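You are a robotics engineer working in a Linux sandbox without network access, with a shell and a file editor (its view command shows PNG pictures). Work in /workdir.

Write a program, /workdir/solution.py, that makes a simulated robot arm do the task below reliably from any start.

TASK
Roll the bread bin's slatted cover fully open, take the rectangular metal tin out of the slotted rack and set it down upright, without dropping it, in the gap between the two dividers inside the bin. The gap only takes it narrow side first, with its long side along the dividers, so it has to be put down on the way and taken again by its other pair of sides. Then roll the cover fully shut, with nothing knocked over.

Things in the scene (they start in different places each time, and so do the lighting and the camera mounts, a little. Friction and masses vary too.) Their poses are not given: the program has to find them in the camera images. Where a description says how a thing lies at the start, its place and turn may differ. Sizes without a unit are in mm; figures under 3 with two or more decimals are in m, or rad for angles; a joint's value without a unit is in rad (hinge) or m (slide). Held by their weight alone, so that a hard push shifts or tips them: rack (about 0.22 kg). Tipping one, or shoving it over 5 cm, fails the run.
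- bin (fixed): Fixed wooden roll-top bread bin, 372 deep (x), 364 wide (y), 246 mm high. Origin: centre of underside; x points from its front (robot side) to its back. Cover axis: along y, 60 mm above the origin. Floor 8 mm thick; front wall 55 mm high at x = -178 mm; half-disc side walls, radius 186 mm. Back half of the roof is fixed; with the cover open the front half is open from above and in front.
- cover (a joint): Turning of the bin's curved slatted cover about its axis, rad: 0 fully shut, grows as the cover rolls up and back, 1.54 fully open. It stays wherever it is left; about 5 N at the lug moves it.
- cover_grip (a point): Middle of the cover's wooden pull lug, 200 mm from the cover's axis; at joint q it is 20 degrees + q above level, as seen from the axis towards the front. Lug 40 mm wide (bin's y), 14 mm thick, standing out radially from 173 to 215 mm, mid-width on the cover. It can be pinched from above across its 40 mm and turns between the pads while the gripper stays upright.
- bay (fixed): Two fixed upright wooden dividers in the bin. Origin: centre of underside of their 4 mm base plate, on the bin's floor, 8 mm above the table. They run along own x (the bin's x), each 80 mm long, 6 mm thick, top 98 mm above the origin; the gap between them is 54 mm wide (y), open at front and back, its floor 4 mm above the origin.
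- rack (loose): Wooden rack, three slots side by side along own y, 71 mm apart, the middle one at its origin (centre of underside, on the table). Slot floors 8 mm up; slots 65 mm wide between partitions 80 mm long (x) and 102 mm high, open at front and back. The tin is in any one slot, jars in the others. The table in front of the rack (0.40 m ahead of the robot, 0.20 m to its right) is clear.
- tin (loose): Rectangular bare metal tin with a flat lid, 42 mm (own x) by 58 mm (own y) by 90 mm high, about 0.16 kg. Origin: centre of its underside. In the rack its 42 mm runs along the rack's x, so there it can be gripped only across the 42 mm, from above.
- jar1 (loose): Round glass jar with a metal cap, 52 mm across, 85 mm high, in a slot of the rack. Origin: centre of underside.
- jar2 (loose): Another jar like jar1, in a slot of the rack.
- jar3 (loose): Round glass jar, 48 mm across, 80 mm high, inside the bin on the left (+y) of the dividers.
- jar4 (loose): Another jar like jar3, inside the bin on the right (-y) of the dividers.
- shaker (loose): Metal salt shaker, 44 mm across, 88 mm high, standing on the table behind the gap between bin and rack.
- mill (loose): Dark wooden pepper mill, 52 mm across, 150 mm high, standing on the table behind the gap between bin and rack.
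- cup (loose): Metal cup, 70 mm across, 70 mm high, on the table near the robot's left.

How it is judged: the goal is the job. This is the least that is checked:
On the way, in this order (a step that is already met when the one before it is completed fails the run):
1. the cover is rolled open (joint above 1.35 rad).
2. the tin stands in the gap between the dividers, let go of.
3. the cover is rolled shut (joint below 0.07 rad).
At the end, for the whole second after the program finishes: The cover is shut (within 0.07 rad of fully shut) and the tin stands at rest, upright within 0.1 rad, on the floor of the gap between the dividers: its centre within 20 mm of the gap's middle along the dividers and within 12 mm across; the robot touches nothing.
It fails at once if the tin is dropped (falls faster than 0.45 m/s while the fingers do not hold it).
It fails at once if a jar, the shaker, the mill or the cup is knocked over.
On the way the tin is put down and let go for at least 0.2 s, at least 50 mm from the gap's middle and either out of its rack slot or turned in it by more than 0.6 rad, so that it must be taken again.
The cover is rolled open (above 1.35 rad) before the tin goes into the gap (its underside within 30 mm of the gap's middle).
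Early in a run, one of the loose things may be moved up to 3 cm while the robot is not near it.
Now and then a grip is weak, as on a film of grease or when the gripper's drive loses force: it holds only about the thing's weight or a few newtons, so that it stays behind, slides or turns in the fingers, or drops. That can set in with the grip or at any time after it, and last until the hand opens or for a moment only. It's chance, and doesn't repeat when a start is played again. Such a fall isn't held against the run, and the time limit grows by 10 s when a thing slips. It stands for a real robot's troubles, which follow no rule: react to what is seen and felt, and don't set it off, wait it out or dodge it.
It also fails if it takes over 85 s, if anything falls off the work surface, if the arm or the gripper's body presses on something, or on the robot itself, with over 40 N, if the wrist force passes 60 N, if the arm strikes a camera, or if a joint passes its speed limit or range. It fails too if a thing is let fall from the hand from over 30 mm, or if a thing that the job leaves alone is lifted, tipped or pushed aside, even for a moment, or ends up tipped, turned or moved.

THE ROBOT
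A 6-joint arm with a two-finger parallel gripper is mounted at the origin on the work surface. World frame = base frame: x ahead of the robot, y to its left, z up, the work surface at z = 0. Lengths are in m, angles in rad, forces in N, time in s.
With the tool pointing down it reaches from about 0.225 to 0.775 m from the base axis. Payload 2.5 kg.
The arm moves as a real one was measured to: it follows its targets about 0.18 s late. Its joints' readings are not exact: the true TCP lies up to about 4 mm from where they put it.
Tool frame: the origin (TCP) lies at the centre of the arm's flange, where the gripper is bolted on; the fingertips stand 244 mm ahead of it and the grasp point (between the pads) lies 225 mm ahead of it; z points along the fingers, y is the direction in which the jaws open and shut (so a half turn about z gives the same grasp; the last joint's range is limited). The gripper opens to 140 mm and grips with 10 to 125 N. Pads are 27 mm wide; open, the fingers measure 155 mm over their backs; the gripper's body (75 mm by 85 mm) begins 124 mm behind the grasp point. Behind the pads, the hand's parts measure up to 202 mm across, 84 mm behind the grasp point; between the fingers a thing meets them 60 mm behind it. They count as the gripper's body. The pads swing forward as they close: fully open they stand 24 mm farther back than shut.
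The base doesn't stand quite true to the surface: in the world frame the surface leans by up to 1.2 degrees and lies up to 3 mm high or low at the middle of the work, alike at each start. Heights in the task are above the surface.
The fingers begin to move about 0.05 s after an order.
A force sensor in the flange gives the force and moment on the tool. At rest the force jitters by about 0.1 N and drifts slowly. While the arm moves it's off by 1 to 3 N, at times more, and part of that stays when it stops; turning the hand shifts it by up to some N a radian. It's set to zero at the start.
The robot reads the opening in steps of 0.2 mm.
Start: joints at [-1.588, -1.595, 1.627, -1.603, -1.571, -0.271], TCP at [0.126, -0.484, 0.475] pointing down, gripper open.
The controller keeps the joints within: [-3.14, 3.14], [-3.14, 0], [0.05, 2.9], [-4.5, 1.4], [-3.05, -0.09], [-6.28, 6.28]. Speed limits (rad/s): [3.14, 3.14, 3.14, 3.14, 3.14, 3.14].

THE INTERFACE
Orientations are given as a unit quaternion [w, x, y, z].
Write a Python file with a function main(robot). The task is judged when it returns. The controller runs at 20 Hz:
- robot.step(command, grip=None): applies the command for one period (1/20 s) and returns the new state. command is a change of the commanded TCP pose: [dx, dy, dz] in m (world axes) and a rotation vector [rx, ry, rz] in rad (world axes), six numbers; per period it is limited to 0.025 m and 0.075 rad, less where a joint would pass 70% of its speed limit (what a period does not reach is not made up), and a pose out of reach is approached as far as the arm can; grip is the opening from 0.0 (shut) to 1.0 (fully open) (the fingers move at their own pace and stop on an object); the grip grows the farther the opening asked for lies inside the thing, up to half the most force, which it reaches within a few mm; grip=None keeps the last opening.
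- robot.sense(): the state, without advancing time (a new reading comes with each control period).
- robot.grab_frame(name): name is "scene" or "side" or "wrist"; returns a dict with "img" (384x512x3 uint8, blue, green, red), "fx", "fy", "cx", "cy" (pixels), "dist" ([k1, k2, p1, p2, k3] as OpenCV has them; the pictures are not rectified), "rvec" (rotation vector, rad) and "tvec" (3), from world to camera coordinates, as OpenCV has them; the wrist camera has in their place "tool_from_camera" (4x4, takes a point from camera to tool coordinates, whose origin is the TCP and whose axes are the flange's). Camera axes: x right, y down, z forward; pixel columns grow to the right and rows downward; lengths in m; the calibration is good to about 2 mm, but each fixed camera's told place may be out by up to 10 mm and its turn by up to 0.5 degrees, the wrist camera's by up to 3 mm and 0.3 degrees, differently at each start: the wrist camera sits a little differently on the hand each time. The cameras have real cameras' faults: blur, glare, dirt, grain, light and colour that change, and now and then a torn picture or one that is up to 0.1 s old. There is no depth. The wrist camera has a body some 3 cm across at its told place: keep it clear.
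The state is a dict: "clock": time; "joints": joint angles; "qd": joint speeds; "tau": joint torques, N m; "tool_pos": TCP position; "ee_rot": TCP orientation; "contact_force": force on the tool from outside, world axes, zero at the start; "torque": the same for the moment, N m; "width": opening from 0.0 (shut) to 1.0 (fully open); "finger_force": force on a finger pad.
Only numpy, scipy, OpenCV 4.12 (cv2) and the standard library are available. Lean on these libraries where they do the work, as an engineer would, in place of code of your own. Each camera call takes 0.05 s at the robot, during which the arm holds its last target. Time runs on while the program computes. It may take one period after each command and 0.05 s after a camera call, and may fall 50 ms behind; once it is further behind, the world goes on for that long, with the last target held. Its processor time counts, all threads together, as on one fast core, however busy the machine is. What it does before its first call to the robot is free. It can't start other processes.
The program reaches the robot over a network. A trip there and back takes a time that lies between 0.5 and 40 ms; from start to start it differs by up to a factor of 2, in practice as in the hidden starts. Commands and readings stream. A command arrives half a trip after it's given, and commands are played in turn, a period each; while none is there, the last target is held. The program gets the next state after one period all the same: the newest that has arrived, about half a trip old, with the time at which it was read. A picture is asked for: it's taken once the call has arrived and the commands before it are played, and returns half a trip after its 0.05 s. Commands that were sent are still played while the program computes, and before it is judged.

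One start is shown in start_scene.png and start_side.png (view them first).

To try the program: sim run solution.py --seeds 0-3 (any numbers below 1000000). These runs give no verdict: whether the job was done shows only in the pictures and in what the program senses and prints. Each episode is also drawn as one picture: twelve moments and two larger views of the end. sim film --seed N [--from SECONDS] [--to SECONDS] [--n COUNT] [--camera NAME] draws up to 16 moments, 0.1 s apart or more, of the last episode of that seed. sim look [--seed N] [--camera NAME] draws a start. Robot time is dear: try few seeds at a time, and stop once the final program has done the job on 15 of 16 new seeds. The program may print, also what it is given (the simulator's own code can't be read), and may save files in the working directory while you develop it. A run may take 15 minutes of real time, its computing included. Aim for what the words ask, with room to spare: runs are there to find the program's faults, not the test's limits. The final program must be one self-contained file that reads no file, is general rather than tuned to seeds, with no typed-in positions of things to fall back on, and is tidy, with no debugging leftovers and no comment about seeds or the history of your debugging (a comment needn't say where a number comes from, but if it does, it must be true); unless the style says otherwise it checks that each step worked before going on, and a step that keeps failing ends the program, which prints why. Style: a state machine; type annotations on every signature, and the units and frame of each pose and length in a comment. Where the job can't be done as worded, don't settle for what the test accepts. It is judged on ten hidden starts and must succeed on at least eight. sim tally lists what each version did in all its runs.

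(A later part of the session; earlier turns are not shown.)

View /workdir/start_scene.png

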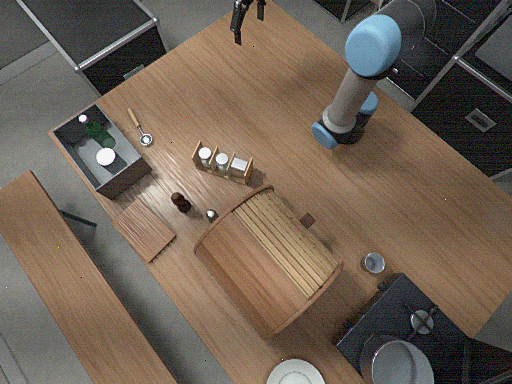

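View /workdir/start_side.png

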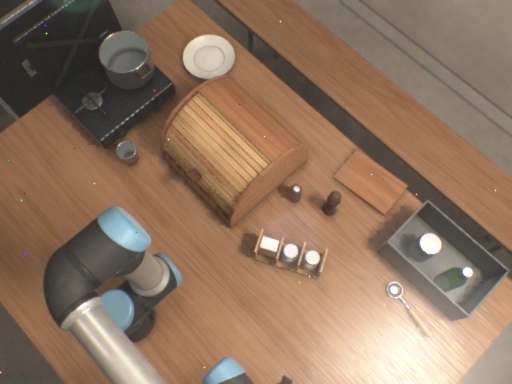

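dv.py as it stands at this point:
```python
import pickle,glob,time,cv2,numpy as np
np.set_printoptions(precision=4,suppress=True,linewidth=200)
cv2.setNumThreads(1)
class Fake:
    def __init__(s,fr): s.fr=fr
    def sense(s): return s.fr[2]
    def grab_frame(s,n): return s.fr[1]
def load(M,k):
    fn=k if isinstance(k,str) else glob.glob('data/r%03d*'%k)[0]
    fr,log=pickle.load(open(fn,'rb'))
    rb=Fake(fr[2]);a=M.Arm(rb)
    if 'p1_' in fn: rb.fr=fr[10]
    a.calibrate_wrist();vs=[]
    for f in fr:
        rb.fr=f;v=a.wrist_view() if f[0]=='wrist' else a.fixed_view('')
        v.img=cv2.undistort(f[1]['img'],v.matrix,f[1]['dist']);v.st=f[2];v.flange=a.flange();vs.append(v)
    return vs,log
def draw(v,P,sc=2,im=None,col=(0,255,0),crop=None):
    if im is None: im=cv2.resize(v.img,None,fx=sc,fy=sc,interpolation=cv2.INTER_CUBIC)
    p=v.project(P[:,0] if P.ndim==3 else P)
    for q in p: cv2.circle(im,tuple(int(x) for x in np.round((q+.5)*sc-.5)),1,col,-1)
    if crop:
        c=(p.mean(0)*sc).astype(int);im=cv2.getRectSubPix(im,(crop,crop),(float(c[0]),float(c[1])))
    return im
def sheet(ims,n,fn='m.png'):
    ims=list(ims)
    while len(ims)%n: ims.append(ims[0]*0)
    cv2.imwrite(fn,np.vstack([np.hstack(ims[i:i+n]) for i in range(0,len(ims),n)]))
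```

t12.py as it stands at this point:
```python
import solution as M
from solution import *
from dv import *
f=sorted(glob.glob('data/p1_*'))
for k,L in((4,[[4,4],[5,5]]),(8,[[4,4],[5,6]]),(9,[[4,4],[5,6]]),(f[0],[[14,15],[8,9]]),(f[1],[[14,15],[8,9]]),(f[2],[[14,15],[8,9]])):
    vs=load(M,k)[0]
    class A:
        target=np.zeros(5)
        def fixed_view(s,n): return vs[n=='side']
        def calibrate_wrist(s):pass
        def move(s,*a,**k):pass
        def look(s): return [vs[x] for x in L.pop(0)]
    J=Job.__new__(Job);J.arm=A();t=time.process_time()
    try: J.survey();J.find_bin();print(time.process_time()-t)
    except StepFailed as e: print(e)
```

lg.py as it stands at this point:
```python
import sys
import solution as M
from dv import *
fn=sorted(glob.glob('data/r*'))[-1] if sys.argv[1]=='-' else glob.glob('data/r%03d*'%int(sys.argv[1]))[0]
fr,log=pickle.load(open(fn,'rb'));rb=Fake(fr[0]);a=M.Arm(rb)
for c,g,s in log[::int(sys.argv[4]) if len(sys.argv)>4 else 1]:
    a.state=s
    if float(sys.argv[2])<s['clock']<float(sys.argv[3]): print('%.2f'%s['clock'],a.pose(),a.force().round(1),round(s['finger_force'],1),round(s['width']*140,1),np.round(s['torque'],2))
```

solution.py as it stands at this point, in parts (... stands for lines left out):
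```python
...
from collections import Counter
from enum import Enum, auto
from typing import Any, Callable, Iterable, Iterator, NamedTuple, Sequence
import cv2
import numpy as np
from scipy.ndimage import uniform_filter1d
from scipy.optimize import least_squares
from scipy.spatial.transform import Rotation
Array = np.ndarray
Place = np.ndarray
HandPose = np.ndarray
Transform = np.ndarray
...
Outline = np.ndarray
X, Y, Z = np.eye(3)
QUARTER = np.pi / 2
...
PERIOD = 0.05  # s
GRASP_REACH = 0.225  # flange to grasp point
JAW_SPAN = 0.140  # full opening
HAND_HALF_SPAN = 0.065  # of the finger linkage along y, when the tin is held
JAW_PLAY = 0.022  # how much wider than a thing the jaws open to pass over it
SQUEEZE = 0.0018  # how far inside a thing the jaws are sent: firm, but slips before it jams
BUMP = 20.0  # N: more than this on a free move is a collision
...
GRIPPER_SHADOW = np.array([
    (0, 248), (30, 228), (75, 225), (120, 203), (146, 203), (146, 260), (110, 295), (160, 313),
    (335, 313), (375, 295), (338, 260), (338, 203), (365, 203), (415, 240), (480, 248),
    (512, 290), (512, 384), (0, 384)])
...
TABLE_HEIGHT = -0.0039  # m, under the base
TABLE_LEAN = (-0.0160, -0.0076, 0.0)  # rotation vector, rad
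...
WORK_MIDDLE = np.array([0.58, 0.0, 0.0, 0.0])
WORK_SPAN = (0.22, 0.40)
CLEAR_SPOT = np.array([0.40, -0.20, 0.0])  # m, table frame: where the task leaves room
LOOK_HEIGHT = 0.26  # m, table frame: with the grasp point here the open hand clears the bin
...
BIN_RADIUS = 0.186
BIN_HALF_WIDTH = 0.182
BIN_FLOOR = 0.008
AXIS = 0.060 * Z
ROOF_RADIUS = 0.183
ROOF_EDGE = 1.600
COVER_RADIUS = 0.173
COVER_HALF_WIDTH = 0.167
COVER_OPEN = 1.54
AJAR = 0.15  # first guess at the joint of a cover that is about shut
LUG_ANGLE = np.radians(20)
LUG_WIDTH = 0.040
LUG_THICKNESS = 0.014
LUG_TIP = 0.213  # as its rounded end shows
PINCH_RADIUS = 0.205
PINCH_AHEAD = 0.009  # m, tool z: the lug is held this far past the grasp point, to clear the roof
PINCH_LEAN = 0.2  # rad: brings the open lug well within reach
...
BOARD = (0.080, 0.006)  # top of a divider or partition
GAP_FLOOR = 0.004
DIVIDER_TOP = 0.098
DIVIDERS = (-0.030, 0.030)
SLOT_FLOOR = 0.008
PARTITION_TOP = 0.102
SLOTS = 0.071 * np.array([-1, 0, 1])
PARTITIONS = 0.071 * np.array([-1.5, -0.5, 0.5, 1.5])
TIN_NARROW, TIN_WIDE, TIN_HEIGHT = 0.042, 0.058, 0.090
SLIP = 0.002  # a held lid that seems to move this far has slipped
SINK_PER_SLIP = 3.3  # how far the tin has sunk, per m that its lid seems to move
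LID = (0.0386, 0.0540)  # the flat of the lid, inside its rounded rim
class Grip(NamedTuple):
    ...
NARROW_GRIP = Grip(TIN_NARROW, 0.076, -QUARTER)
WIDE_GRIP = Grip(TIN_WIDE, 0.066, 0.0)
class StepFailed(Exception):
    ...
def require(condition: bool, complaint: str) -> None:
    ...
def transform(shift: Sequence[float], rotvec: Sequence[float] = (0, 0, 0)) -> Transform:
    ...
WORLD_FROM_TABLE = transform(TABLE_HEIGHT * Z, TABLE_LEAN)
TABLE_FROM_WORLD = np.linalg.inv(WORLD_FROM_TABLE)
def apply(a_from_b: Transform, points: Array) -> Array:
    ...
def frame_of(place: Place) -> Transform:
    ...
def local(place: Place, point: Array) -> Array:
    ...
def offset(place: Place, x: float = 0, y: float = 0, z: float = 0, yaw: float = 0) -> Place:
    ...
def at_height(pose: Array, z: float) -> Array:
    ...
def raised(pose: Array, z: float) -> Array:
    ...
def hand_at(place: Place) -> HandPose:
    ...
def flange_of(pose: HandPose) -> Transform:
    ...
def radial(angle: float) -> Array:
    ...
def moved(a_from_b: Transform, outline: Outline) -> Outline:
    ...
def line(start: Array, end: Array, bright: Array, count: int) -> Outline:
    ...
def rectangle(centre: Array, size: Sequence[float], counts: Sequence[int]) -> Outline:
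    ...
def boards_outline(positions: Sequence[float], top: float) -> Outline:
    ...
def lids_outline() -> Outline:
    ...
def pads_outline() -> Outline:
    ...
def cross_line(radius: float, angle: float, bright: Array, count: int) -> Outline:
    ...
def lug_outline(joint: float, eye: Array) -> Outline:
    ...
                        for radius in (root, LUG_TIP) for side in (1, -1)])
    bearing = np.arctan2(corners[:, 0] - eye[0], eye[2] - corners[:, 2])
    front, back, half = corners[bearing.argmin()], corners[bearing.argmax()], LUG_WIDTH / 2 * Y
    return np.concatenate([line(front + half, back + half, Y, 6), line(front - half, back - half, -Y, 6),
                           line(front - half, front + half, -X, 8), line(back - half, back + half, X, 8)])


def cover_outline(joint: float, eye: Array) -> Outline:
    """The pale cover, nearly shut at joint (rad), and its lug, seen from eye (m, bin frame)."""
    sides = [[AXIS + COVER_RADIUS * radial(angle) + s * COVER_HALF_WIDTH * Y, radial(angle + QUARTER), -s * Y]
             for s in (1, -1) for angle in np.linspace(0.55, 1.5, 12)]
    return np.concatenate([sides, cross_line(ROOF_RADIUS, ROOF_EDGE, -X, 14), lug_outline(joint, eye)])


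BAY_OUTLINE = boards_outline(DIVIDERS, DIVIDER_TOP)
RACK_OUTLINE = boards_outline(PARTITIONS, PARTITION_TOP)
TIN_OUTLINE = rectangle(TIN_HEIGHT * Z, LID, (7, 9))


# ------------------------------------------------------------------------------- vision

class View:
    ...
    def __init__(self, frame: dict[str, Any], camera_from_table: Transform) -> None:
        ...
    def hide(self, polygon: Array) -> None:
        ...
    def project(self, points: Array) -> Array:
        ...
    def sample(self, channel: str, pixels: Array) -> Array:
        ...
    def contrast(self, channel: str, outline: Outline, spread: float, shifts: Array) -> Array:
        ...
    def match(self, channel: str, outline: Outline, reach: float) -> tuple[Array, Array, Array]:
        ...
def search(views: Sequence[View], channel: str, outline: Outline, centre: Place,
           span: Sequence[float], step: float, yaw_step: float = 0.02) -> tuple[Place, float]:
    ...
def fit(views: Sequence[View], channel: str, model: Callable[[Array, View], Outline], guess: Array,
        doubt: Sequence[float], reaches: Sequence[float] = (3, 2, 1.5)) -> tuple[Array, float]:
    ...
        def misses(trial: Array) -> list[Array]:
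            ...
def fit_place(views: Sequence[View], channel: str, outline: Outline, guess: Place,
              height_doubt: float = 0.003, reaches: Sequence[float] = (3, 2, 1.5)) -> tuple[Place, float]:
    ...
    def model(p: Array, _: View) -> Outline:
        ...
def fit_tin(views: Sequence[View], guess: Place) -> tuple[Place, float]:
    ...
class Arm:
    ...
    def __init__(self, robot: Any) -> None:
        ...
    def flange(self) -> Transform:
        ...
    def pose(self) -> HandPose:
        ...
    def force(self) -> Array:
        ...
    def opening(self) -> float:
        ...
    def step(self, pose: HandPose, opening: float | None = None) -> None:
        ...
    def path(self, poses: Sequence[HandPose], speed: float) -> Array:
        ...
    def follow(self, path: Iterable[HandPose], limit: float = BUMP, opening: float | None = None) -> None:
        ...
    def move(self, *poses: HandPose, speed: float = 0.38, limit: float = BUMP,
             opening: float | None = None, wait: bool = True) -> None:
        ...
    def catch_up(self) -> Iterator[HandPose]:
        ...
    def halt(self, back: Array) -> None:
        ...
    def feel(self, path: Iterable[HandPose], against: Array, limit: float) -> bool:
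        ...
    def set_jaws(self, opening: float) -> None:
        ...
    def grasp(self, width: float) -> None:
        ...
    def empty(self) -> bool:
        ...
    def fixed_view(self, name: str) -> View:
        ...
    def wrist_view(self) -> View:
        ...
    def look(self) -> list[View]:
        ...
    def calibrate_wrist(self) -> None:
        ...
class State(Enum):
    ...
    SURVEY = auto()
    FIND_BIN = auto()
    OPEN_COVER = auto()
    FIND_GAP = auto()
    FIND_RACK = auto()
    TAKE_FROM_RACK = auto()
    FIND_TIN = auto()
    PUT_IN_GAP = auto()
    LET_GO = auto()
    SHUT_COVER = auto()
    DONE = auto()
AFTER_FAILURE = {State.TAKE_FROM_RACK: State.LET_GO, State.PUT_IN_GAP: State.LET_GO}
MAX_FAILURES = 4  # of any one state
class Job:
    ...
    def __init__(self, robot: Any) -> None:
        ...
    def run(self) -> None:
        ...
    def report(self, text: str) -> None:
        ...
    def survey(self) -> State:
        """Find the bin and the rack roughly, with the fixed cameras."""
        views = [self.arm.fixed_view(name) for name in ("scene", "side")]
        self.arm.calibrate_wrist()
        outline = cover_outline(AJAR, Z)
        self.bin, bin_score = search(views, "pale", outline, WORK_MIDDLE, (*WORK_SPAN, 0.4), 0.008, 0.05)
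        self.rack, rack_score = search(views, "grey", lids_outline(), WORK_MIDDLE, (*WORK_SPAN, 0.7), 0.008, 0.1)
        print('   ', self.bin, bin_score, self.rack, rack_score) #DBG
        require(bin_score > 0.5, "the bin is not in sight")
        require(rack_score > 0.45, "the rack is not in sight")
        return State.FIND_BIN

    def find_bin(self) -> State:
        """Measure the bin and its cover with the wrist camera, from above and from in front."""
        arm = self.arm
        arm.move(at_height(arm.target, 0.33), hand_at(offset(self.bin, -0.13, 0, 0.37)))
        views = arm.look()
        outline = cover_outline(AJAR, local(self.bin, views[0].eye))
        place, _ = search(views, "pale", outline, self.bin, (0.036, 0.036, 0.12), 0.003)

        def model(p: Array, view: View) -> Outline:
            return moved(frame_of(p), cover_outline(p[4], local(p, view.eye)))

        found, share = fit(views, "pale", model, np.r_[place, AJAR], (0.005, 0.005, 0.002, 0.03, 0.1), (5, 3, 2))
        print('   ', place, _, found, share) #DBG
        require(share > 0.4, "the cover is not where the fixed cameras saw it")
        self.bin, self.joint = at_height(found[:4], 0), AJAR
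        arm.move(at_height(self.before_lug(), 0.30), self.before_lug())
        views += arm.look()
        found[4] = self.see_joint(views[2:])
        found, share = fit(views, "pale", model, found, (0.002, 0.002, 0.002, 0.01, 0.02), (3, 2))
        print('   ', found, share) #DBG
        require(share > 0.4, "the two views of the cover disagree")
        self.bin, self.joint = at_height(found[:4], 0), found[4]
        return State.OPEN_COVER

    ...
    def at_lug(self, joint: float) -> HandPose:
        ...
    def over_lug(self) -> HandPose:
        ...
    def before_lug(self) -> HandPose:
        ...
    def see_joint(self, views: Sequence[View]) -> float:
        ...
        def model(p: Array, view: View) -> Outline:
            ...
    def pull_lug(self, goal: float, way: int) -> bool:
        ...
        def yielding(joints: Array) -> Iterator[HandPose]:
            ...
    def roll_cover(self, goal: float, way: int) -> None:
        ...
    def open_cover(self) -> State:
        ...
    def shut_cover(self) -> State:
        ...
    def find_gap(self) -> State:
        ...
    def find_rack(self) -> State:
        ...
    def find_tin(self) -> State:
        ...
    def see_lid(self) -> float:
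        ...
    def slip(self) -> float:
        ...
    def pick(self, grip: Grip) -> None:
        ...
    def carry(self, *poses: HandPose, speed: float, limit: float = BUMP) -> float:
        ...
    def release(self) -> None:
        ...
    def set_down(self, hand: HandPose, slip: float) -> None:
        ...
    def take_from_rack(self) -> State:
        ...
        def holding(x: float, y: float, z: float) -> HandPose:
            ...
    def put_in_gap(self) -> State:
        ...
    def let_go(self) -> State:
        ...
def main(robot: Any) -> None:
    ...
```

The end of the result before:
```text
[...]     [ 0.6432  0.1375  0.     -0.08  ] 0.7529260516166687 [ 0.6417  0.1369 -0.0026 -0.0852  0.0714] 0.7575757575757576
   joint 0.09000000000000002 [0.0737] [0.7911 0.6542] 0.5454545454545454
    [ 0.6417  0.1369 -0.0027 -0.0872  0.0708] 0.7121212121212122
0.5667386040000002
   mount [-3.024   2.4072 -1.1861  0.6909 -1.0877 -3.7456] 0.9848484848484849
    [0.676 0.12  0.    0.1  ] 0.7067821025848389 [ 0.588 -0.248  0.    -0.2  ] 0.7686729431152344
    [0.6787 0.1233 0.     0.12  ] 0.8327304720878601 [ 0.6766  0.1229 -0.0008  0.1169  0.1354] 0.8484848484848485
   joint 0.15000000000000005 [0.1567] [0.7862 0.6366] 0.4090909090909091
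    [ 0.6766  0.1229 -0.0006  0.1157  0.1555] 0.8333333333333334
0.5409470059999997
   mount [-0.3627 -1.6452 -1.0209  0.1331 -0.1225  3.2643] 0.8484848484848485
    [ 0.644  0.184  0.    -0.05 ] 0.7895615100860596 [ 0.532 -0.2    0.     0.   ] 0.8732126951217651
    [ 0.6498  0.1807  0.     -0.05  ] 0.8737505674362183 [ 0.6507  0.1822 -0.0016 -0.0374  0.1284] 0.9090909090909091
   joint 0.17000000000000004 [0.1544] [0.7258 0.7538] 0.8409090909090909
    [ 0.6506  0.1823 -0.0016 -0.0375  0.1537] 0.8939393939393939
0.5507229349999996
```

```bash
cd /workdir; cat > t18.py <<'E'
import solution as M
from solution import *
from dv import *
vs=load(M,9)[0];b=np.array([.591,.1333,0,.03]);ims=[]
for v in(vs[4],vs[0],vs[1]):
    o=moved(frame_of(b),cover_outline(.15,local(b,v.eye)))
    print([round(float(v.contrast('pale',x,.003 if v is vs[4] else .008,np.zeros((1,3)))[0]),2) for x in(o[:12],o[12:24],o[24:38],o[38:])])
    v.img=cv2.cvtColor(np.nan_to_num(v.channels['pale']*40+100).clip(0,255).astype(np.uint8),cv2.COLOR_GRAY2BGR);ims.append(draw(v,o,crop=760))
sheet(ims,3)
E
python3 t18.py
```

View /workdir/m.png

```text
   mount [-0.7651  0.7172 -2.7726 -0.0094 -1.0817 -2.7578] 1.0
[0.57, 0.65, 0.85, -0.06]
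[0.72, 0.89, 0.96, 0.37]
[0.02, 0.96, 0.46, 0.33]
```

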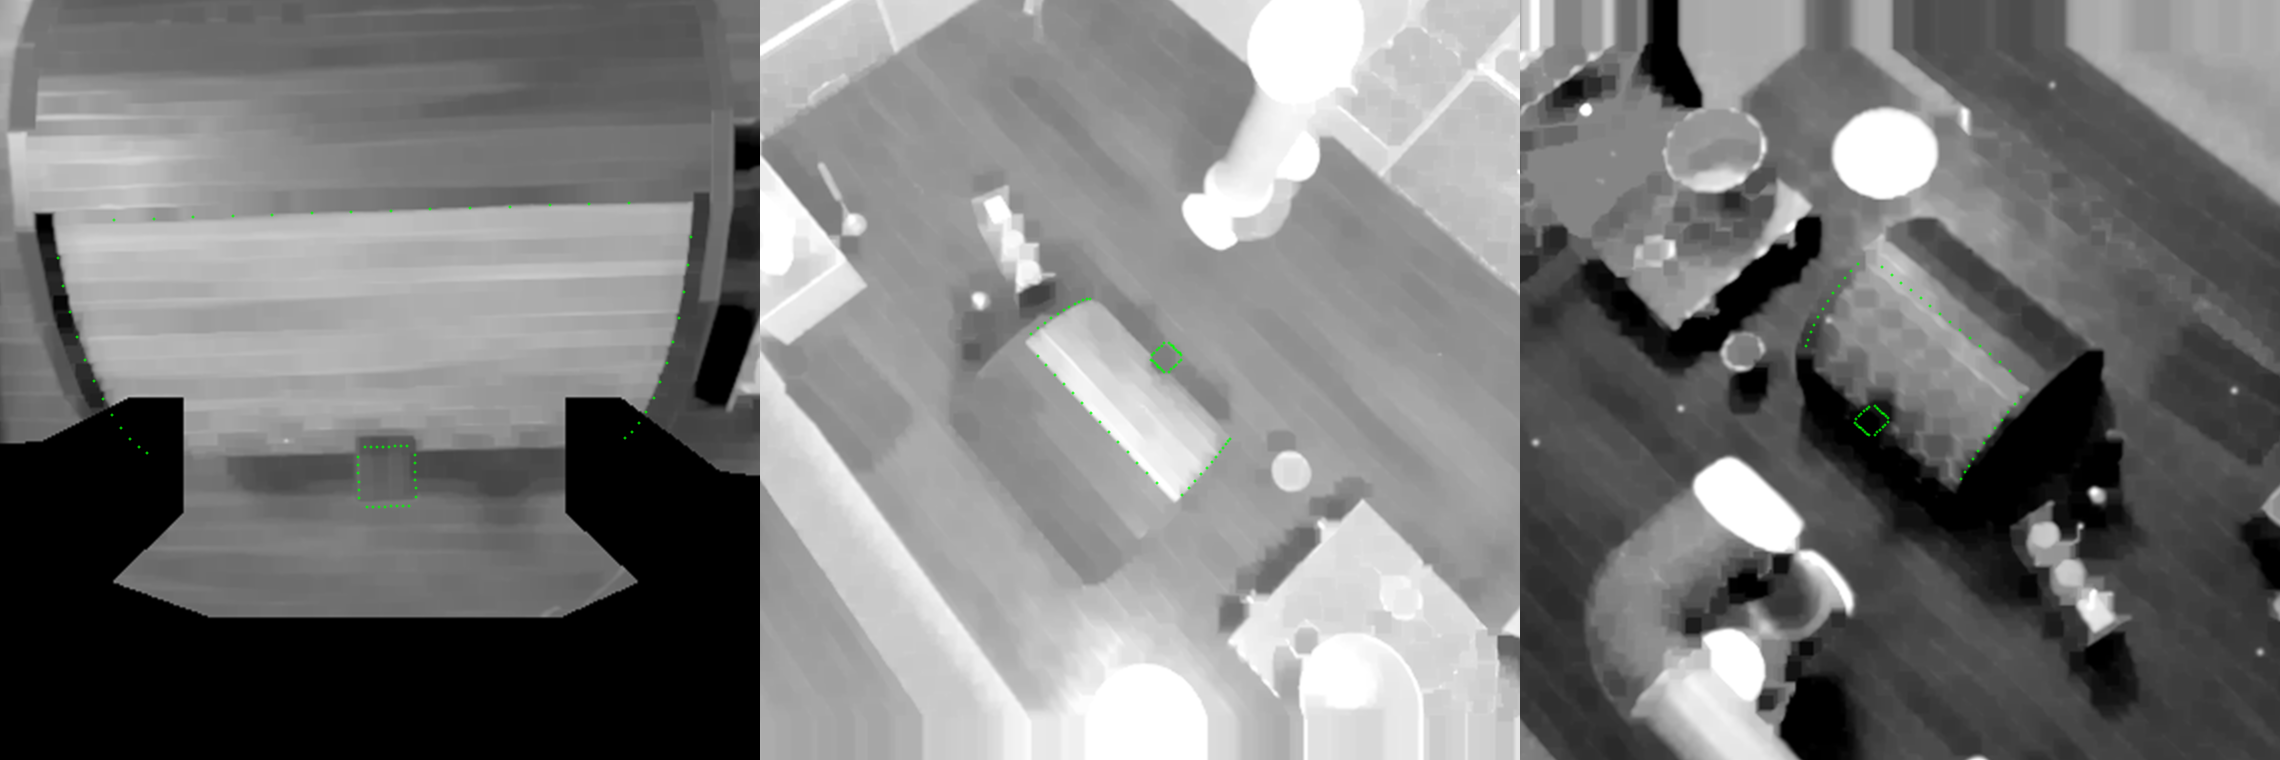

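```bash
cd /workdir; cat > ed.py <<'E'
s=open('solution.py').read()
def rep(a,b):
    global s
    assert a in s,a
    s=s.replace(a,b)
def between(a,b,t):
    global s
    i=s.index(a);j=s.index(b,i);s=s[:i]+t+s[j:]
def save(): open('solution.py','w').write(s)
E
python3 - <<'E'
from ed import *
between("def cover_outline","BAY_OUTLINE =",'''def cover_outline() -> Outline:
    """The two sides of the pale cover, about shut, and the roof's edge above it (m, bin frame)."""
    sides = [[AXIS + COVER_RADIUS * radial(angle) + s * COVER_HALF_WIDTH * Y, radial(angle + QUARTER), -s * Y]
             for s in (1, -1) for angle in np.linspace(0.6, 1.5, 14)]
    return np.concatenate([sides, cross_line(ROOF_RADIUS, ROOF_EDGE, -X, 24)])


COVER_OUTLINE = cover_outline()
''')
rep("        outline = cover_outline(AJAR, Z)\n","")
rep('search(views, "pale", outline, WORK','search(views, "pale", COVER_OUTLINE, WORK')
rep("bin_score > 0.5","bin_score > 0.4")
between("        outline = cover_outline(AJAR, local","        return State.OPEN_COVER",'''        place, score = search(views, "pale", COVER_OUTLINE, self.bin, (0.036, 0.036, 0.12), 0.003)
        self.bin, share = fit_place(views, "pale", COVER_OUTLINE, place)
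        print('   ', place, score) #DBG
        require(score > 0.4 and share > 0.4, "the cover is not where the fixed cameras saw it")
        self.joint = AJAR
        arm.move(at_height(self.before_lug(), 0.30), self.before_lug())
        views += arm.look()

        def model(p: Array, view: View) -> Outline:
            return moved(frame_of(p), np.concatenate([COVER_OUTLINE, lug_outline(p[4], local(p, view.eye))]))

        found, share = fit(views, "pale", model, np.r_[self.bin, self.see_joint(views[2:])],
                           (0.002, 0.002, 0.002, 0.01, 0.02))
        print('   ', found, share) #DBG
        require(share > 0.4, "the two views of the cover disagree")
        self.bin, self.joint = at_height(found[:4], 0), found[4]
''')
save()
E
OPENBLAS_NUM_THREADS=1 python3 t12.py
```

```text
   mount [ 0.0495  2.5165 -0.5639  0.413  -0.6526  2.3672] 1.0
    [ 0.62   0.232  0.    -0.1  ] 0.8729614019393921 [ 0.572 -0.184  0.     0.2  ] 0.7959747910499573
   fit [ 0.628   0.2254 -0.0006 -0.0774 -0.0005] -0.0006 0.79
    [ 0.6284  0.2251  0.     -0.06  ] 0.7188445329666138
   joint 0.11000000000000004 [0.0762] [0.6471 0.5575] 0.4318181818181818
    [ 0.6279  0.2256 -0.0005 -0.0871  0.0785] 0.7875
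0.446275856
   mount [-2.8837  1.8138 -1.1327 -0.1724 -1.4094 -3.7088] 1.0
    [0.676 0.12  0.    0.1  ] 0.9282892346382141 [ 0.588 -0.248  0.    -0.2  ] 0.7686729431152344
   fit [ 0.6767  0.1229  0.      0.1175 -0.0004] 0.0 0.96
    [0.6757 0.123  0.     0.12  ] 0.9159838557243347
   joint 0.16000000000000003 [0.1386] [0.8661 0.6299] 0.6590909090909091
    [0.6762 0.123  0.0001 0.1158 0.1339] 0.8375
0.329652971
   mount [-0.7651  0.7172 -2.7726 -0.0094 -1.0817 -2.7578] 1.0
    [0.588 0.128 0.    0.   ] 0.682884156703949 [ 0.468 -0.248  0.    -0.3  ] 0.9120817184448242
   fit [ 0.5917  0.1334  0.0005  0.0397 -0.0012] 0.0005 0.79
    [0.591 0.134 0.    0.04 ] 0.7456490993499756
   joint 0.26000000000000006 [0.2686] [0.3567 0.5731] 0.36363636363636365
    [ 0.5908  0.1334 -0.0018  0.0319  0.277 ] 0.6375
0.3529858290000001
   mount [-1.1036 -0.132   0.7682 -0.6995  0.1635 -0.2786] 0.9393939393939394
    [ 0.628  0.136  0.    -0.1  ] 0.7734593152999878 [ 0.58 -0.2   0.   -0.1 ] 0.8976051807403564
   fit [ 0.6444  0.1362  0.007  -0.0886 -0.004 ] 0.007 0.71
    [ 0.6432  0.1375  0.     -0.08  ] 0.6962948441505432
   joint 0.060000000000000026 [0.048] [0.8238 0.6692] 0.8409090909090909
    [ 0.6433  0.1364 -0.0011 -0.0906  0.0516] 0.6375
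0.36702640499999983
   mount [-3.024   2.4072 -1.1861  0.6909 -1.0877 -3.7456] 0.9848484848484849
    [0.676 0.12  0.    0.1  ] 0.9282892346382141 [ 0.588 -0.248  0.    -0.2  ] 0.7686729431152344
   fit [ 0.677   0.123   0.0006  0.1181 -0.0006] 0.0006 0.96
    [0.6757 0.123  0.     0.1   ] 0.929595947265625
   joint 0.15000000000000005 [0.1541] [0.7812 0.6407] 0.36363636363636365
    [ 0.6766  0.123  -0.0005  0.1164  0.1552] 0.8375
0.3781833560000001
   mount [-0.3627 -1.6452 -1.0209  0.1331 -0.1225  3.2643] 0.8484848484848485
    [ 0.644  0.176  0.    -0.05 ] 0.8759033679962158 [ 0.532 -0.2    0.     0.   ] 0.8732126951217651
   fit [ 0.6514  0.1818  0.0009 -0.0361 -0.0011] 0.0009 0.92
    [ 0.6503  0.1817  0.     -0.03  ] 0.8656265735626221
   joint 0.16000000000000003 [0.148] [0.7348 0.7491] 0.7954545454545454
    [ 0.6507  0.1823 -0.0017 -0.0371  0.1535] 0.85
0.4079302309999999
```

```bash
cd /workdir; python3 - <<'E'
from ed import *
rep('''        self.bin, share = fit_place(views, "pale", COVER_OUTLINE, place)
''','''        place, share = fit(views, "pale", lambda p, _: moved(frame_of(p), COVER_OUTLINE), place,
                           (0.004, 0.004, 0.001, 0.03), (4, 3, 2))
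''')
rep("        self.joint = AJAR\n        arm.move","        self.bin, self.joint = at_height(place, 0), AJAR\n        arm.move")
save()
E
OPENBLAS_NUM_THREADS=1 python3 t12.py | grep -v -E "mount|joint"; cat solution.py rec.py > dev.py; sim run dev.py --seeds 3,4,5,6 > out.txt; grep -v -E "^ +(fit|lid)" out.txt
```

```text
    [ 0.62   0.232  0.    -0.1  ] 0.8729614019393921 [ 0.572 -0.184  0.     0.2  ] 0.7959747910499573
    [ 0.6275  0.2257 -0.0019 -0.0737] 0.7188445329666138
    [ 0.6279  0.2256 -0.0005 -0.087   0.0785] 0.7875
0.45852405900000004
    [0.676 0.12  0.    0.1  ] 0.9282892346382141 [ 0.588 -0.248  0.    -0.2  ] 0.7686729431152344
    [ 0.6764  0.1229 -0.0009  0.1174] 0.9159838557243347
    [0.6762 0.123  0.0001 0.1159 0.1329] 0.8375
0.4040500170000001
    [0.588 0.128 0.    0.   ] 0.682884156703949 [ 0.468 -0.248  0.    -0.3  ] 0.9120817184448242
    [ 0.5906  0.1335 -0.0022  0.0388] 0.7456490993499756
    [ 0.5907  0.1334 -0.0019  0.032   0.2771] 0.6375
0.3640051500000001
    [ 0.628  0.136  0.    -0.1  ] 0.7734593152999878 [ 0.58 -0.2   0.   -0.1 ] 0.8976051807403564
    [ 0.6414  0.1366 -0.0021 -0.0871] 0.6962948441505432
    [ 0.6415  0.1367 -0.0026 -0.0884  0.0722] 0.725
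0.39969807200000007
    [0.676 0.12  0.    0.1  ] 0.9282892346382141 [ 0.588 -0.248  0.    -0.2  ] 0.7686729431152344
    [ 0.6767  0.1229 -0.0008  0.1178] 0.929595947265625
    [ 0.6766  0.123  -0.0005  0.1164  0.1552] 0.825
0.4055777489999999
    [ 0.644  0.176  0.    -0.05 ] 0.8759033679962158 [ 0.532 -0.2    0.     0.   ] 0.8732126951217651
    [ 0.6506  0.1822 -0.0016 -0.0368] 0.8656265735626221
    [ 0.6506  0.1823 -0.0017 -0.0372  0.1538] 0.875
0.38095860000000004
seed 3: ran (44.74 s, 0.62 s of it while the program computed)
  peaks (forces smoothed over 0.04 s; joint_speed as a share of its limit): {'wrist_N': 17.26, 'joint_speed': 0.56}
  printed:
      0.0 s  SURVEY
       mount [-0.6868  0.7088 -2.7436  0.0288 -1.363  -2.5215] 1.0
        [0.588 0.128 0.    0.   ] 0.682884156703949 [ 0.468 -0.248  0.    -0.3  ] 0.9120817184448242
      0.0 s  FIND_BIN
        [ 0.5902  0.1336 -0.0031  0.0339] 0.880318284034729
       joint 0.2700000000000001 [0.2785] [0.7992 0.9305] 0.7954545454545454
        [ 0.5901  0.134  -0.0029  0.0318  0.2841] 0.6625
      5.0 s  OPEN_COVER
       grasp 0.039 19.89928364753723 [-5.3413  0.8697  3.3383]
       stop True 1.5817999999999994 [ 0.005  -0.0021]
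       joint 1.5507999999999995 [1.5549] [0.6816 0.2421] 0.2727272727272727
     12.6 s  FIND_GAP
       bay 0.9948089718818665 [-0.0874 -0.0044  0.008 ]
     14.5 s  FIND_RACK
       rack 0.9306087493896484 [0.9979546070098877, 0.6372089385986328, 0.4756259322166443] [-0.0005 -0.0706  0.008 ]
     16.3 s  TAKE_FROM_RACK
       grasp 0.041145 26.245121241663583 [ 0.6523 -1.5102  1.9272]
       room 0.22652878361547196
       landed True 0.0003302171417034344
     22.8 s  FIND_TIN
       tin 0.9997422695159912 [ 0.3362 -0.1826  0.     -0.2515]
       in bay [-0.1764 -0.3053 -0.008 ]
     25.2 s  PUT_IN_GAP
       grasp 0.05733 30.149451345205307 [-1.3776  0.8445  2.95  ]
       landed True 0.0007577829622499865
     33.6 s  FIND_TIN
       tin 0.9998561143875122 [ 0.5028  0.1273  0.012  -1.539 ]
       in bay [0.0012 0.0012 0.004 ]
     35.1 s  SHUT_COVER
       grasp 0.039 21.246936321258545 [ -6.6264 -11.8612   4.4422]
       stop True 0.015399999999999995 [-0.003   0.0004]
       joint 0.030000000000000027 [0.0133] [0.6902 0.382 ] 0.75
     43.4 s  done: the tin stands in the gap and the cover is shut
    data/r010_420291.pkl
seed 4: ran (44.98 s, 0.55 s of it while the program computed)
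  peaks (forces smoothed over 0.04 s; joint_speed as a share of its limit): {'wrist_N': 25.69, 'joint_speed': 0.55}
  printed:
      0.0 s  SURVEY
       mount [-0.9848 -0.6692  0.8848 -0.4631 -0.9457 -4.3142] 1.0
        [ 0.628  0.136  0.    -0.1  ] 0.7734593152999878 [ 0.58 -0.2   0.   -0.1 ] 0.8976051807403564
      0.0 s  FIND_BIN
        [ 0.6405  0.1366 -0.0026 -0.0866] 0.7716859579086304
       joint 0.08000000000000002 [0.0724] [0.8475 0.6348] 0.29545454545454547
        [ 0.6405  0.1369 -0.0031 -0.0933  0.0668] 0.825
      5.1 s  OPEN_COVER
       grasp 0.039 19.869456589221954 [3.0559 0.2879 2.6906]
       stop True 1.5861999999999994 [ 0.0051 -0.0012]
       joint 1.5851999999999995 [1.5934] [0.5469 0.0731] 0.3409090909090909
     13.0 s  FIND_GAP
       bay 0.897586464881897 [-0.0868 -0.009   0.008 ]
     15.0 s  FIND_RACK
       rack 0.9068964123725891 [0.7509160041809082, 0.9988107681274414, 0.5476642847061157] [-0.0005 -0.0005  0.008 ]
     16.7 s  TAKE_FROM_RACK
       grasp 0.041145 27.56363706663251 [0.4577 0.7278 2.4495]
       room 0.16557498101733675
       landed True 0.00021109023358013845
     23.1 s  FIND_TIN
       tin 0.9996629953384399 [ 0.4001 -0.2003  0.     -0.0393]
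       in bay [-0.1213 -0.3494 -0.008 ]
     25.5 s  PUT_IN_GAP
       grasp 0.05733 30.14912322163582 [ 4.3595 -0.0136  4.0542]
       landed True 0.0007999371741206907
     34.2 s  FIND_TIN
       tin 0.9986594319343567 [ 0.5534  0.1366  0.012  -1.6641]
       in bay [0.0005 0.0005 0.004 ]
     35.7 s  SHUT_COVER
       grasp 0.039 22.475049197673798 [-0.3036 -9.3641  4.8718]
       stop True 0.0308 [-0.003   0.0003]
       joint 0.030000000000000027 [0.0177] [0.8008 0.6374] 0.36363636363636365
     43.6 s  done: the tin stands in the gap and the cover is shut
    data/r011_363392.pkl
seed 5: ran (44.5 s, 0.62 s of it while the program computed)
  peaks (forces smoothed over 0.04 s; joint_speed as a share of its limit): {'wrist_N': 17.25, 'joint_speed': 0.58}
  printed:
      0.0 s  SURVEY
       mount [-0.3069 -1.9865 -0.2323 -0.3488 -0.2974 -0.4043] 1.0
        [ 0.644  0.176  0.    -0.05 ] 0.8759033679962158 [ 0.532 -0.2    0.     0.   ] 0.8732126951217651
      0.0 s  FIND_BIN
        [ 0.6507  0.1819 -0.0009 -0.0407] 0.9729220867156982
       joint 0.15000000000000005 [0.1391] [0.808  0.8891] 0.5
        [ 0.6506  0.1823 -0.0005 -0.0438  0.1448] 0.9625
      5.2 s  OPEN_COVER
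       grasp 0.039 21.12858474254608 [-4.3598 -1.9368  1.5115]
       stop True 1.5663999999999996 [ 0.0012 -0.001 ]
       joint 1.5554 [1.5434] [0.7167 0.2986] 0.5227272727272727
     12.6 s  FIND_GAP
       bay 0.9738218784332275 [-0.0906 -0.008   0.008 ]
     14.6 s  FIND_RACK
       rack 0.890672504901886 [0.4364340305328369, 0.6309601068496704, 0.9999739527702332] [-0.0003  0.0701  0.008 ]
     16.4 s  TAKE_FROM_RACK
       grasp 0.041145 27.54817647859454 [ 1.3275 -0.2118  2.5995]
       room 0.14540792627209403
       landed True 0.0004068902151079107
     22.7 s  FIND_TIN
       tin 0.997650682926178 [ 0.39   -0.2008  0.      0.0135]
       in bay [-0.1521 -0.3854 -0.008 ]
     25.1 s  PUT_IN_GAP
       grasp 0.05733 30.124658346176147 [-1.5969 -2.353   3.952 ]
       landed True 0.004068946411823898
     33.3 s  FIND_TIN
       tin 0.999830961227417 [ 0.5598  0.1804  0.012  -1.6146]
       in bay [0.0009 0.0026 0.004 ]
     34.8 s  SHUT_COVER
       grasp 0.039 21.06455683708191 [ -6.9302 -10.8744   3.7312]
       stop True 0.013199999999999995 [-0.0011  0.0004]
       joint -0.009999999999999988 [-0.0084] [0.6698 0.6751] 0.7045454545454546
     43.1 s  done: the tin stands in the gap and the cover is shut
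    data/r012_446143.pkl
seed 6: ran (46.65 s, 0.62 s of it while the program computed)
  peaks (forces smoothed over 0.04 s; joint_speed as a share of its limit): {'wrist_N': 18.11, 'joint_speed': 0.59}
  printed:
      0.0 s  SURVEY
       mount [-0.3592  0.6824 -2.8521 -2.6963 -0.4311 -4.1526] 1.0
        [0.588 0.232 0.    0.   ] 0.8808379173278809 [ 0.588 -0.248  0.     0.5  ] 0.8709093332290649
      0.0 s  FIND_BIN
        [ 0.5806  0.228  -0.0021 -0.023 ] 0.8774707317352295
       joint 0.05000000000000002 [0.0327] [0.7752 0.5838] 0.36363636363636365
        [ 0.5806  0.2286 -0.002  -0.0253  0.0317] 0.625
      5.3 s  OPEN_COVER
       grasp 0.039 19.97135728597641 [-7.676  -2.8712  1.5203]
       stop True 1.5839999999999994 [ 0.0051 -0.0015]
       joint 1.5629999999999997 [1.5533] [ 0.741  -0.2146] 0.5227272727272727
     13.3 s  FIND_GAP
       bay 0.9197854995727539 [-0.0849  0.0083  0.008 ]
     15.2 s  FIND_RACK
       rack 0.8965579867362976 [0.5441761016845703, 0.988952100276947, 0.39920178055763245] [-0.0001 -0.0001  0.008 ]
     17.3 s  TAKE_FROM_RACK
       grasp 0.041145 26.23650254383392 [-1.0602  1.0402  2.0097]
       room 0.36973461144675673
       landed True 0.0002072581375206356
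     24.0 s  FIND_TIN
       tin 0.997635006904602 [ 0.3964 -0.2026  0.      0.4718]
       in bay [-0.0884 -0.4442 -0.008 ]
     26.3 s  PUT_IN_GAP
       grasp 0.05733 30.12663871049881 [-7.0801 -2.8391  3.5223]
       landed True 0.0008879363058382495
     35.5 s  FIND_TIN
       tin 0.9890208840370178 [ 0.4959  0.2394  0.012  -1.5961]
       in bay [ 0.0005 -0.      0.004 ]
     37.0 s  SHUT_COVER
       grasp 0.039 21.275598406791687 [ -9.9328 -10.5567   4.0553]
       stop True 0.017599999999999998 [-0.0029 -0.0003]
       joint 0.030000000000000027 [0.015] [0.796  0.5627] 0.38636363636363635
     45.3 s  done: the tin stands in the gap and the cover is shut
    data/r013_396286.pkl
seed 3 drawn, picture: /workdir/pics/film_16_3.png
seed 4 drawn, picture: /workdir/pics/film_16_4.png
seed 5 drawn, picture: /workdir/pics/film_16_5.png
seed 6 drawn, picture: /workdir/pics/film_16_6.png
4 run
```

```bash
cd /workdir; grep -E "^seed|lid|landed" out.txt | cut -c1-60; python3 lg.py 12 26.8 33.4 3
```

View /workdir/pics/film_16_6.png

```text
seed 3: ran (44.74 s, 0.62 s of it while the program compute
       lid [ 0.0009 -0.0001  0.    ] 0.9422771334648132 0.93
       lid [ 0.0009 -0.0001  0.    ] 0.9422741532325745 0.93
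       lid [ 0.0009 -0.0001  0.    ] 0.9423422813415527 0.93
       lid [ 0.0009 -0.      0.    ] 0.940736711025238 0.968
       lid [ 0.0009 -0.      0.    ] 0.8800495266914368 0.93
       landed True 0.0003302171417034344
       lid [ 0.0004 -0.0001  0.    ] 0.5369957685470581 0.93
       lid [ 0.0004 -0.0001  0.    ] 0.5351733565330505 0.93
       lid [ 0.0004 -0.0001  0.    ] 0.5347347855567932 0.93
       lid [ 0.0005 -0.0001  0.    ] 0.5438580513000488 0.93
       lid [0.0001 0.0001 0.    ] 0.814462423324585 0.9375
       lid [-0.      0.0001  0.    ] 0.8797656297683716 0.90
       landed True 0.0007577829622499865
seed 4: ran (44.98 s, 0.55 s of it while the program compute
       lid [-0.0002 -0.0006  0.    ] 0.4633142352104187 0.90
       lid [-0.0002 -0.0006  0.    ] 0.4630976915359497 0.90
       lid [-0.0002 -0.0006  0.    ] 0.4636861979961395 0.90
       lid [-0.0005 -0.0005  0.    ] 0.4612014889717102 0.81
       lid [-0.0001 -0.0005  0.    ] 0.433895468711853 0.906
       landed True 0.00021109023358013845
       lid [ 0.0006 -0.0002  0.    ] 0.9951295852661133 0.96
       lid [ 0.0006 -0.0002  0.    ] 0.9950876235961914 0.96
       lid [ 0.0006 -0.0002  0.    ] 0.9951431155204773 0.96
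       lid [ 0.0005 -0.0003  0.    ] 0.9947268962860107 1.0
       lid [ 0.0009 -0.0004  0.    ] 0.544433057308197 1.0
       lid [ 0.0007 -0.0005  0.    ] 0.564911961555481 0.968
       landed True 0.0007999371741206907
seed 5: ran (44.5 s, 0.62 s of it while the program computed
       lid [-0.0008 -0.0004  0.    ] 0.9573836326599121 0.93
       lid [-0.0008 -0.0004  0.    ] 0.9562957286834717 0.93
       lid [-0.0008 -0.0004  0.    ] 0.9558954238891602 0.93
       lid [-0.0007 -0.0004  0.    ] 0.9539263248443604 0.84
       lid [-0.0007 -0.0003  0.    ] 0.9952545762062073 0.93
       landed True 0.0004068902151079107
       lid [ 0.0021 -0.0006  0.    ] 0.7179863452911377 0.40
       lid [ 0.0021 -0.0003  0.    ] 0.7187269926071167 0.40
       lid [ 0.0021 -0.0007  0.    ] 0.7144544124603271 0.43
       lid [ 0.0021 -0.0009  0.    ] 0.7030422687530518 0.5
       lid [ 0.0007 -0.0005  0.    ] 0.9975055456161499 0.96
       lid [ 0.0012 -0.0005  0.    ] 0.8390093445777893 0.87
       landed True 0.004068946411823898
seed 6: ran (46.65 s, 0.62 s of it while the program compute
       lid [-0.0008 -0.0006  0.    ] 0.7164462804794312 0.90
       lid [-0.0008 -0.0006  0.    ] 0.7177188396453857 0.93
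       lid [-0.0008 -0.0006  0.    ] 0.7214421033859253 0.93
       lid [-0.0009 -0.0007  0.    ] 0.6909127235412598 0.90
       lid [-0.0006 -0.0007  0.    ] 0.8314343690872192 1.0
       landed True 0.0002072581375206356
       lid [ 0.0004 -0.0002  0.    ] 0.8893722295761108 1.0
       lid [ 0.0003 -0.0002  0.    ] 0.8868398070335388 1.0
       lid [ 0.0004 -0.0002  0.    ] 0.8824847936630249 1.0
       lid [ 0.0005 -0.0002  0.    ] 0.8860700130462646 1.0
       lid [ 0.0014 -0.0002  0.    ] 0.6155204176902771 0.75
       lid [ 0.0008 -0.0004  0.    ] 0.5472530126571655 0.75
       landed True 0.0008879363058382495
seed 3 drawn, picture: /workdir/pics/film_16_3.png
seed 4 drawn, picture: /workdir/pics/film_16_4.png
seed 5 drawn, picture: /workdir/pics/film_16_5.png
seed 6 drawn, picture: /workdir/pics/film_16_6.png
27.03 [ 0.3906 -0.1999  0.0678 -0.0129 -0.0006] [-1.1 -3.5 -2.7] 30.3 57.3 [-0.18  0.07  0.1 ]
27.18 [ 0.3907 -0.2     0.0766 -0.0129 -0.0005] [-1.8 -3.5 -1.6] 30.3 57.3 [-0.21  0.1   0.14]
27.33 [ 0.3909 -0.2002  0.0837 -0.0129  0.    ] [-1.5 -3.1 -1.6] 30.3 57.3 [-0.19  0.08  0.12]
27.48 [ 0.3908 -0.2001  0.0854 -0.0129 -0.0002] [-1.7 -3.5 -2. ] 30.3 57.3 [-0.19  0.1   0.13]
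27.68 [ 0.3907 -0.2001  0.0858 -0.0129 -0.0003] [-1.9 -3.6 -1.8] 30.3 57.3 [-0.22  0.1   0.14]
27.83 [ 0.3907 -0.1965  0.0859 -0.0365 -0.0003] [-2.1 -5.1 -2. ] 30.3 57.3 [-0.39  0.12  0.16]
27.98 [ 0.3903 -0.1799  0.0859 -0.1416 -0.0005] [-1.1 -3.5 -1.2] 30.3 57.3 [-0.3   0.09  0.11]
28.13 [ 0.3898 -0.1527  0.0859 -0.3115 -0.0004] [-1.3 -3.1 -1.1] 30.3 57.3 [-0.2   0.07  0.09]
28.28 [ 0.3891 -0.1226  0.086  -0.501  -0.0004] [-1.6 -1.7 -2.8] 30.3 57.3 [-0.13  0.07  0.06]
28.43 [ 0.3883 -0.0918  0.086  -0.6948 -0.0004] [-0.1 -3.  -2. ] 30.3 57.3 [-0.14  0.08  0.05]
28.58 [ 0.3874 -0.0609  0.0859 -0.8895 -0.0003] [-0.8 -1.1 -1.3] 30.3 57.3 [-0.02  0.01  0.01]
28.73 [ 0.3866 -0.0301  0.0859 -1.0845 -0.0003] [-1.2 -1.4 -2.5] 30.3 57.3 [-0.03 -0.04 -0.04]
28.88 [ 0.3857  0.0008  0.0859 -1.2795 -0.0002] [-0.  -1.  -2.6] 30.3 57.3 [ 0.   -0.   -0.01]
29.03 [ 0.3848  0.0296  0.0859 -1.4603 -0.0002] [ 0.7 -0.1 -1.9] 30.3 57.3 [ 0.12 -0.08 -0.07]
29.18 [ 0.384   0.0471  0.0859 -1.5698 -0.0002] [-0.  -0.  -2.2] 30.3 57.3 [ 0.15 -0.05 -0.03]
29.33 [ 0.3837  0.0525  0.0859 -1.6044 -0.0001] [ 0.4 -0.4 -1.9] 30.5 57.3 [ 0.    0.03 -0.04]
29.48 [ 0.3836  0.0536  0.0859 -1.6125 -0.0001] [ 0.9 -0.7 -1.7] 29.0 57.3 [-0.01 -0.08 -0.05]
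29.68 [ 0.3836  0.0541  0.0862 -1.6144 -0.0001] [ 0.8 -0.9 -2.2] 29.2 57.3 [-0.05 -0.05 -0.04]
29.83 [ 0.3856  0.0595  0.0946 -1.615  -0.0001] [ 0.1 -2.  -2.8] 29.2 57.1 [-0.15 -0.05 -0.05]
29.98 [ 0.3924  0.0752  0.12   -1.615  -0.    ] [ 1.8 -0.5 -2.5] 29.2 57.1 [-0.05 -0.07 -0.04]
30.13 [ 0.4016  0.0973  0.1537 -1.6148  0.    ] [ 1.1 -0.3 -1.3] 29.2 57.1 [-0.05 -0.07 -0.04]
30.28 [ 0.4128  0.126   0.1792 -1.6149  0.    ] [ 1.2 -0.9  0.3] 29.2 57.3 [-0.07 -0.04 -0.05]
30.43 [ 0.4297  0.1585  0.1889 -1.6143 -0.0002] [ 0.3  0.4 -0.5] 29.2 57.3 [ 0.17  0.04 -0.05]
30.58 [ 0.4596  0.1774  0.1912 -1.6138 -0.0002] [ 1.   2.1 -0.7] 29.2 57.3 [ 0.24  0.05 -0.02]
30.73 [ 0.5003  0.1815  0.1918 -1.6143 -0.    ] [ 2.1  1.5 -0.8] 29.2 57.1 [ 0.09 -0.12 -0.01]
30.88 [ 0.5368  0.1811  0.1914 -1.6147  0.0001] [ 2.7 -0.1 -1.5] 29.2 57.1 [ 0.01 -0.33 -0.04]
31.03 [ 0.5542  0.1805  0.1908 -1.6149  0.0001] [ 2.8  0.2 -0.7] 29.2 57.1 [ 0.08 -0.31 -0.  ]
31.18 [ 0.5586  0.1804  0.1908 -1.6147  0.0001] [ 1.2 -0.3 -1.7] 29.2 57.1 [ 0.03 -0.09 -0.02]
31.33 [ 0.5595  0.1803  0.1908 -1.6147  0.0001] [ 0.7 -0.3 -1. ] 29.2 57.1 [ 0.03 -0.08 -0.03]
31.53 [ 0.5597  0.1803  0.1907 -1.6146  0.    ] [ 0.7 -0.5 -0.9] 29.2 57.1 [ 0.01 -0.06 -0.03]
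31.68 [ 0.5598  0.1804  0.1866 -1.6146 -0.    ] [ 1.3 -0.  -1.4] 29.2 57.1 [ 0.06 -0.08 -0.02]
31.83 [ 0.5599  0.1804  0.1743 -1.6146 -0.    ] [ 2.   0.  -1.1] 29.2 57.1 [ 0.04 -0.12 -0.02]
31.98 [ 0.5599  0.1804  0.1576 -1.6146  0.    ] [ 1.7 -0.5 -1.8] 29.2 57.1 [ 0.   -0.1  -0.04]
32.13 [ 0.5599  0.1804  0.1398 -1.6146  0.    ] [ 0.9 -1.  -1.6] 29.2 57.1 [ 0.01 -0.08 -0.04]
32.28 [ 0.5599  0.1804  0.1219 -1.6146  0.0001] [ 1.8 -0.8 -1.6] 29.2 57.1 [-0.02 -0.09 -0.07]
32.43 [ 0.5598  0.1804  0.1039 -1.6147  0.0001] [ 1.5  0.7 -1.2] 29.2 57.1 [ 0.05 -0.11 -0.02]
32.58 [ 0.5596  0.1803  0.0897 -1.6147  0.0001] [ 1.2 -0.2 -1.9] 29.2 57.1 [ 0.02 -0.09 -0.04]
32.73 [ 0.5596  0.1803  0.0836 -1.6146  0.0001] [ 1.3 -0.2 -2.5] 29.2 57.1 [ 0.03 -0.07 -0.02]
32.88 [ 0.5596  0.1803  0.0822 -1.6146  0.0001] [ 1.4 -0.6 -2.1] 29.2 57.1 [-0.01 -0.09 -0.06]
33.03 [ 0.5598  0.1804  0.0819 -1.6146 -0.    ] [ 0.6 -0.7  2.4] 29.5 57.3 [-0.02  0.09 -0.05]
33.18 [ 0.5598  0.1804  0.0817 -1.6146 -0.    ] [ 2.2 -0.4  0.2] 0.0 67.1 [ 0.03 -0.14 -0.05]
33.33 [ 0.5598  0.1804  0.082  -1.6146  0.    ] [ 2.4  0.  -0.2] 0.0 79.9 [ 0.03 -0.15 -0.06]
```

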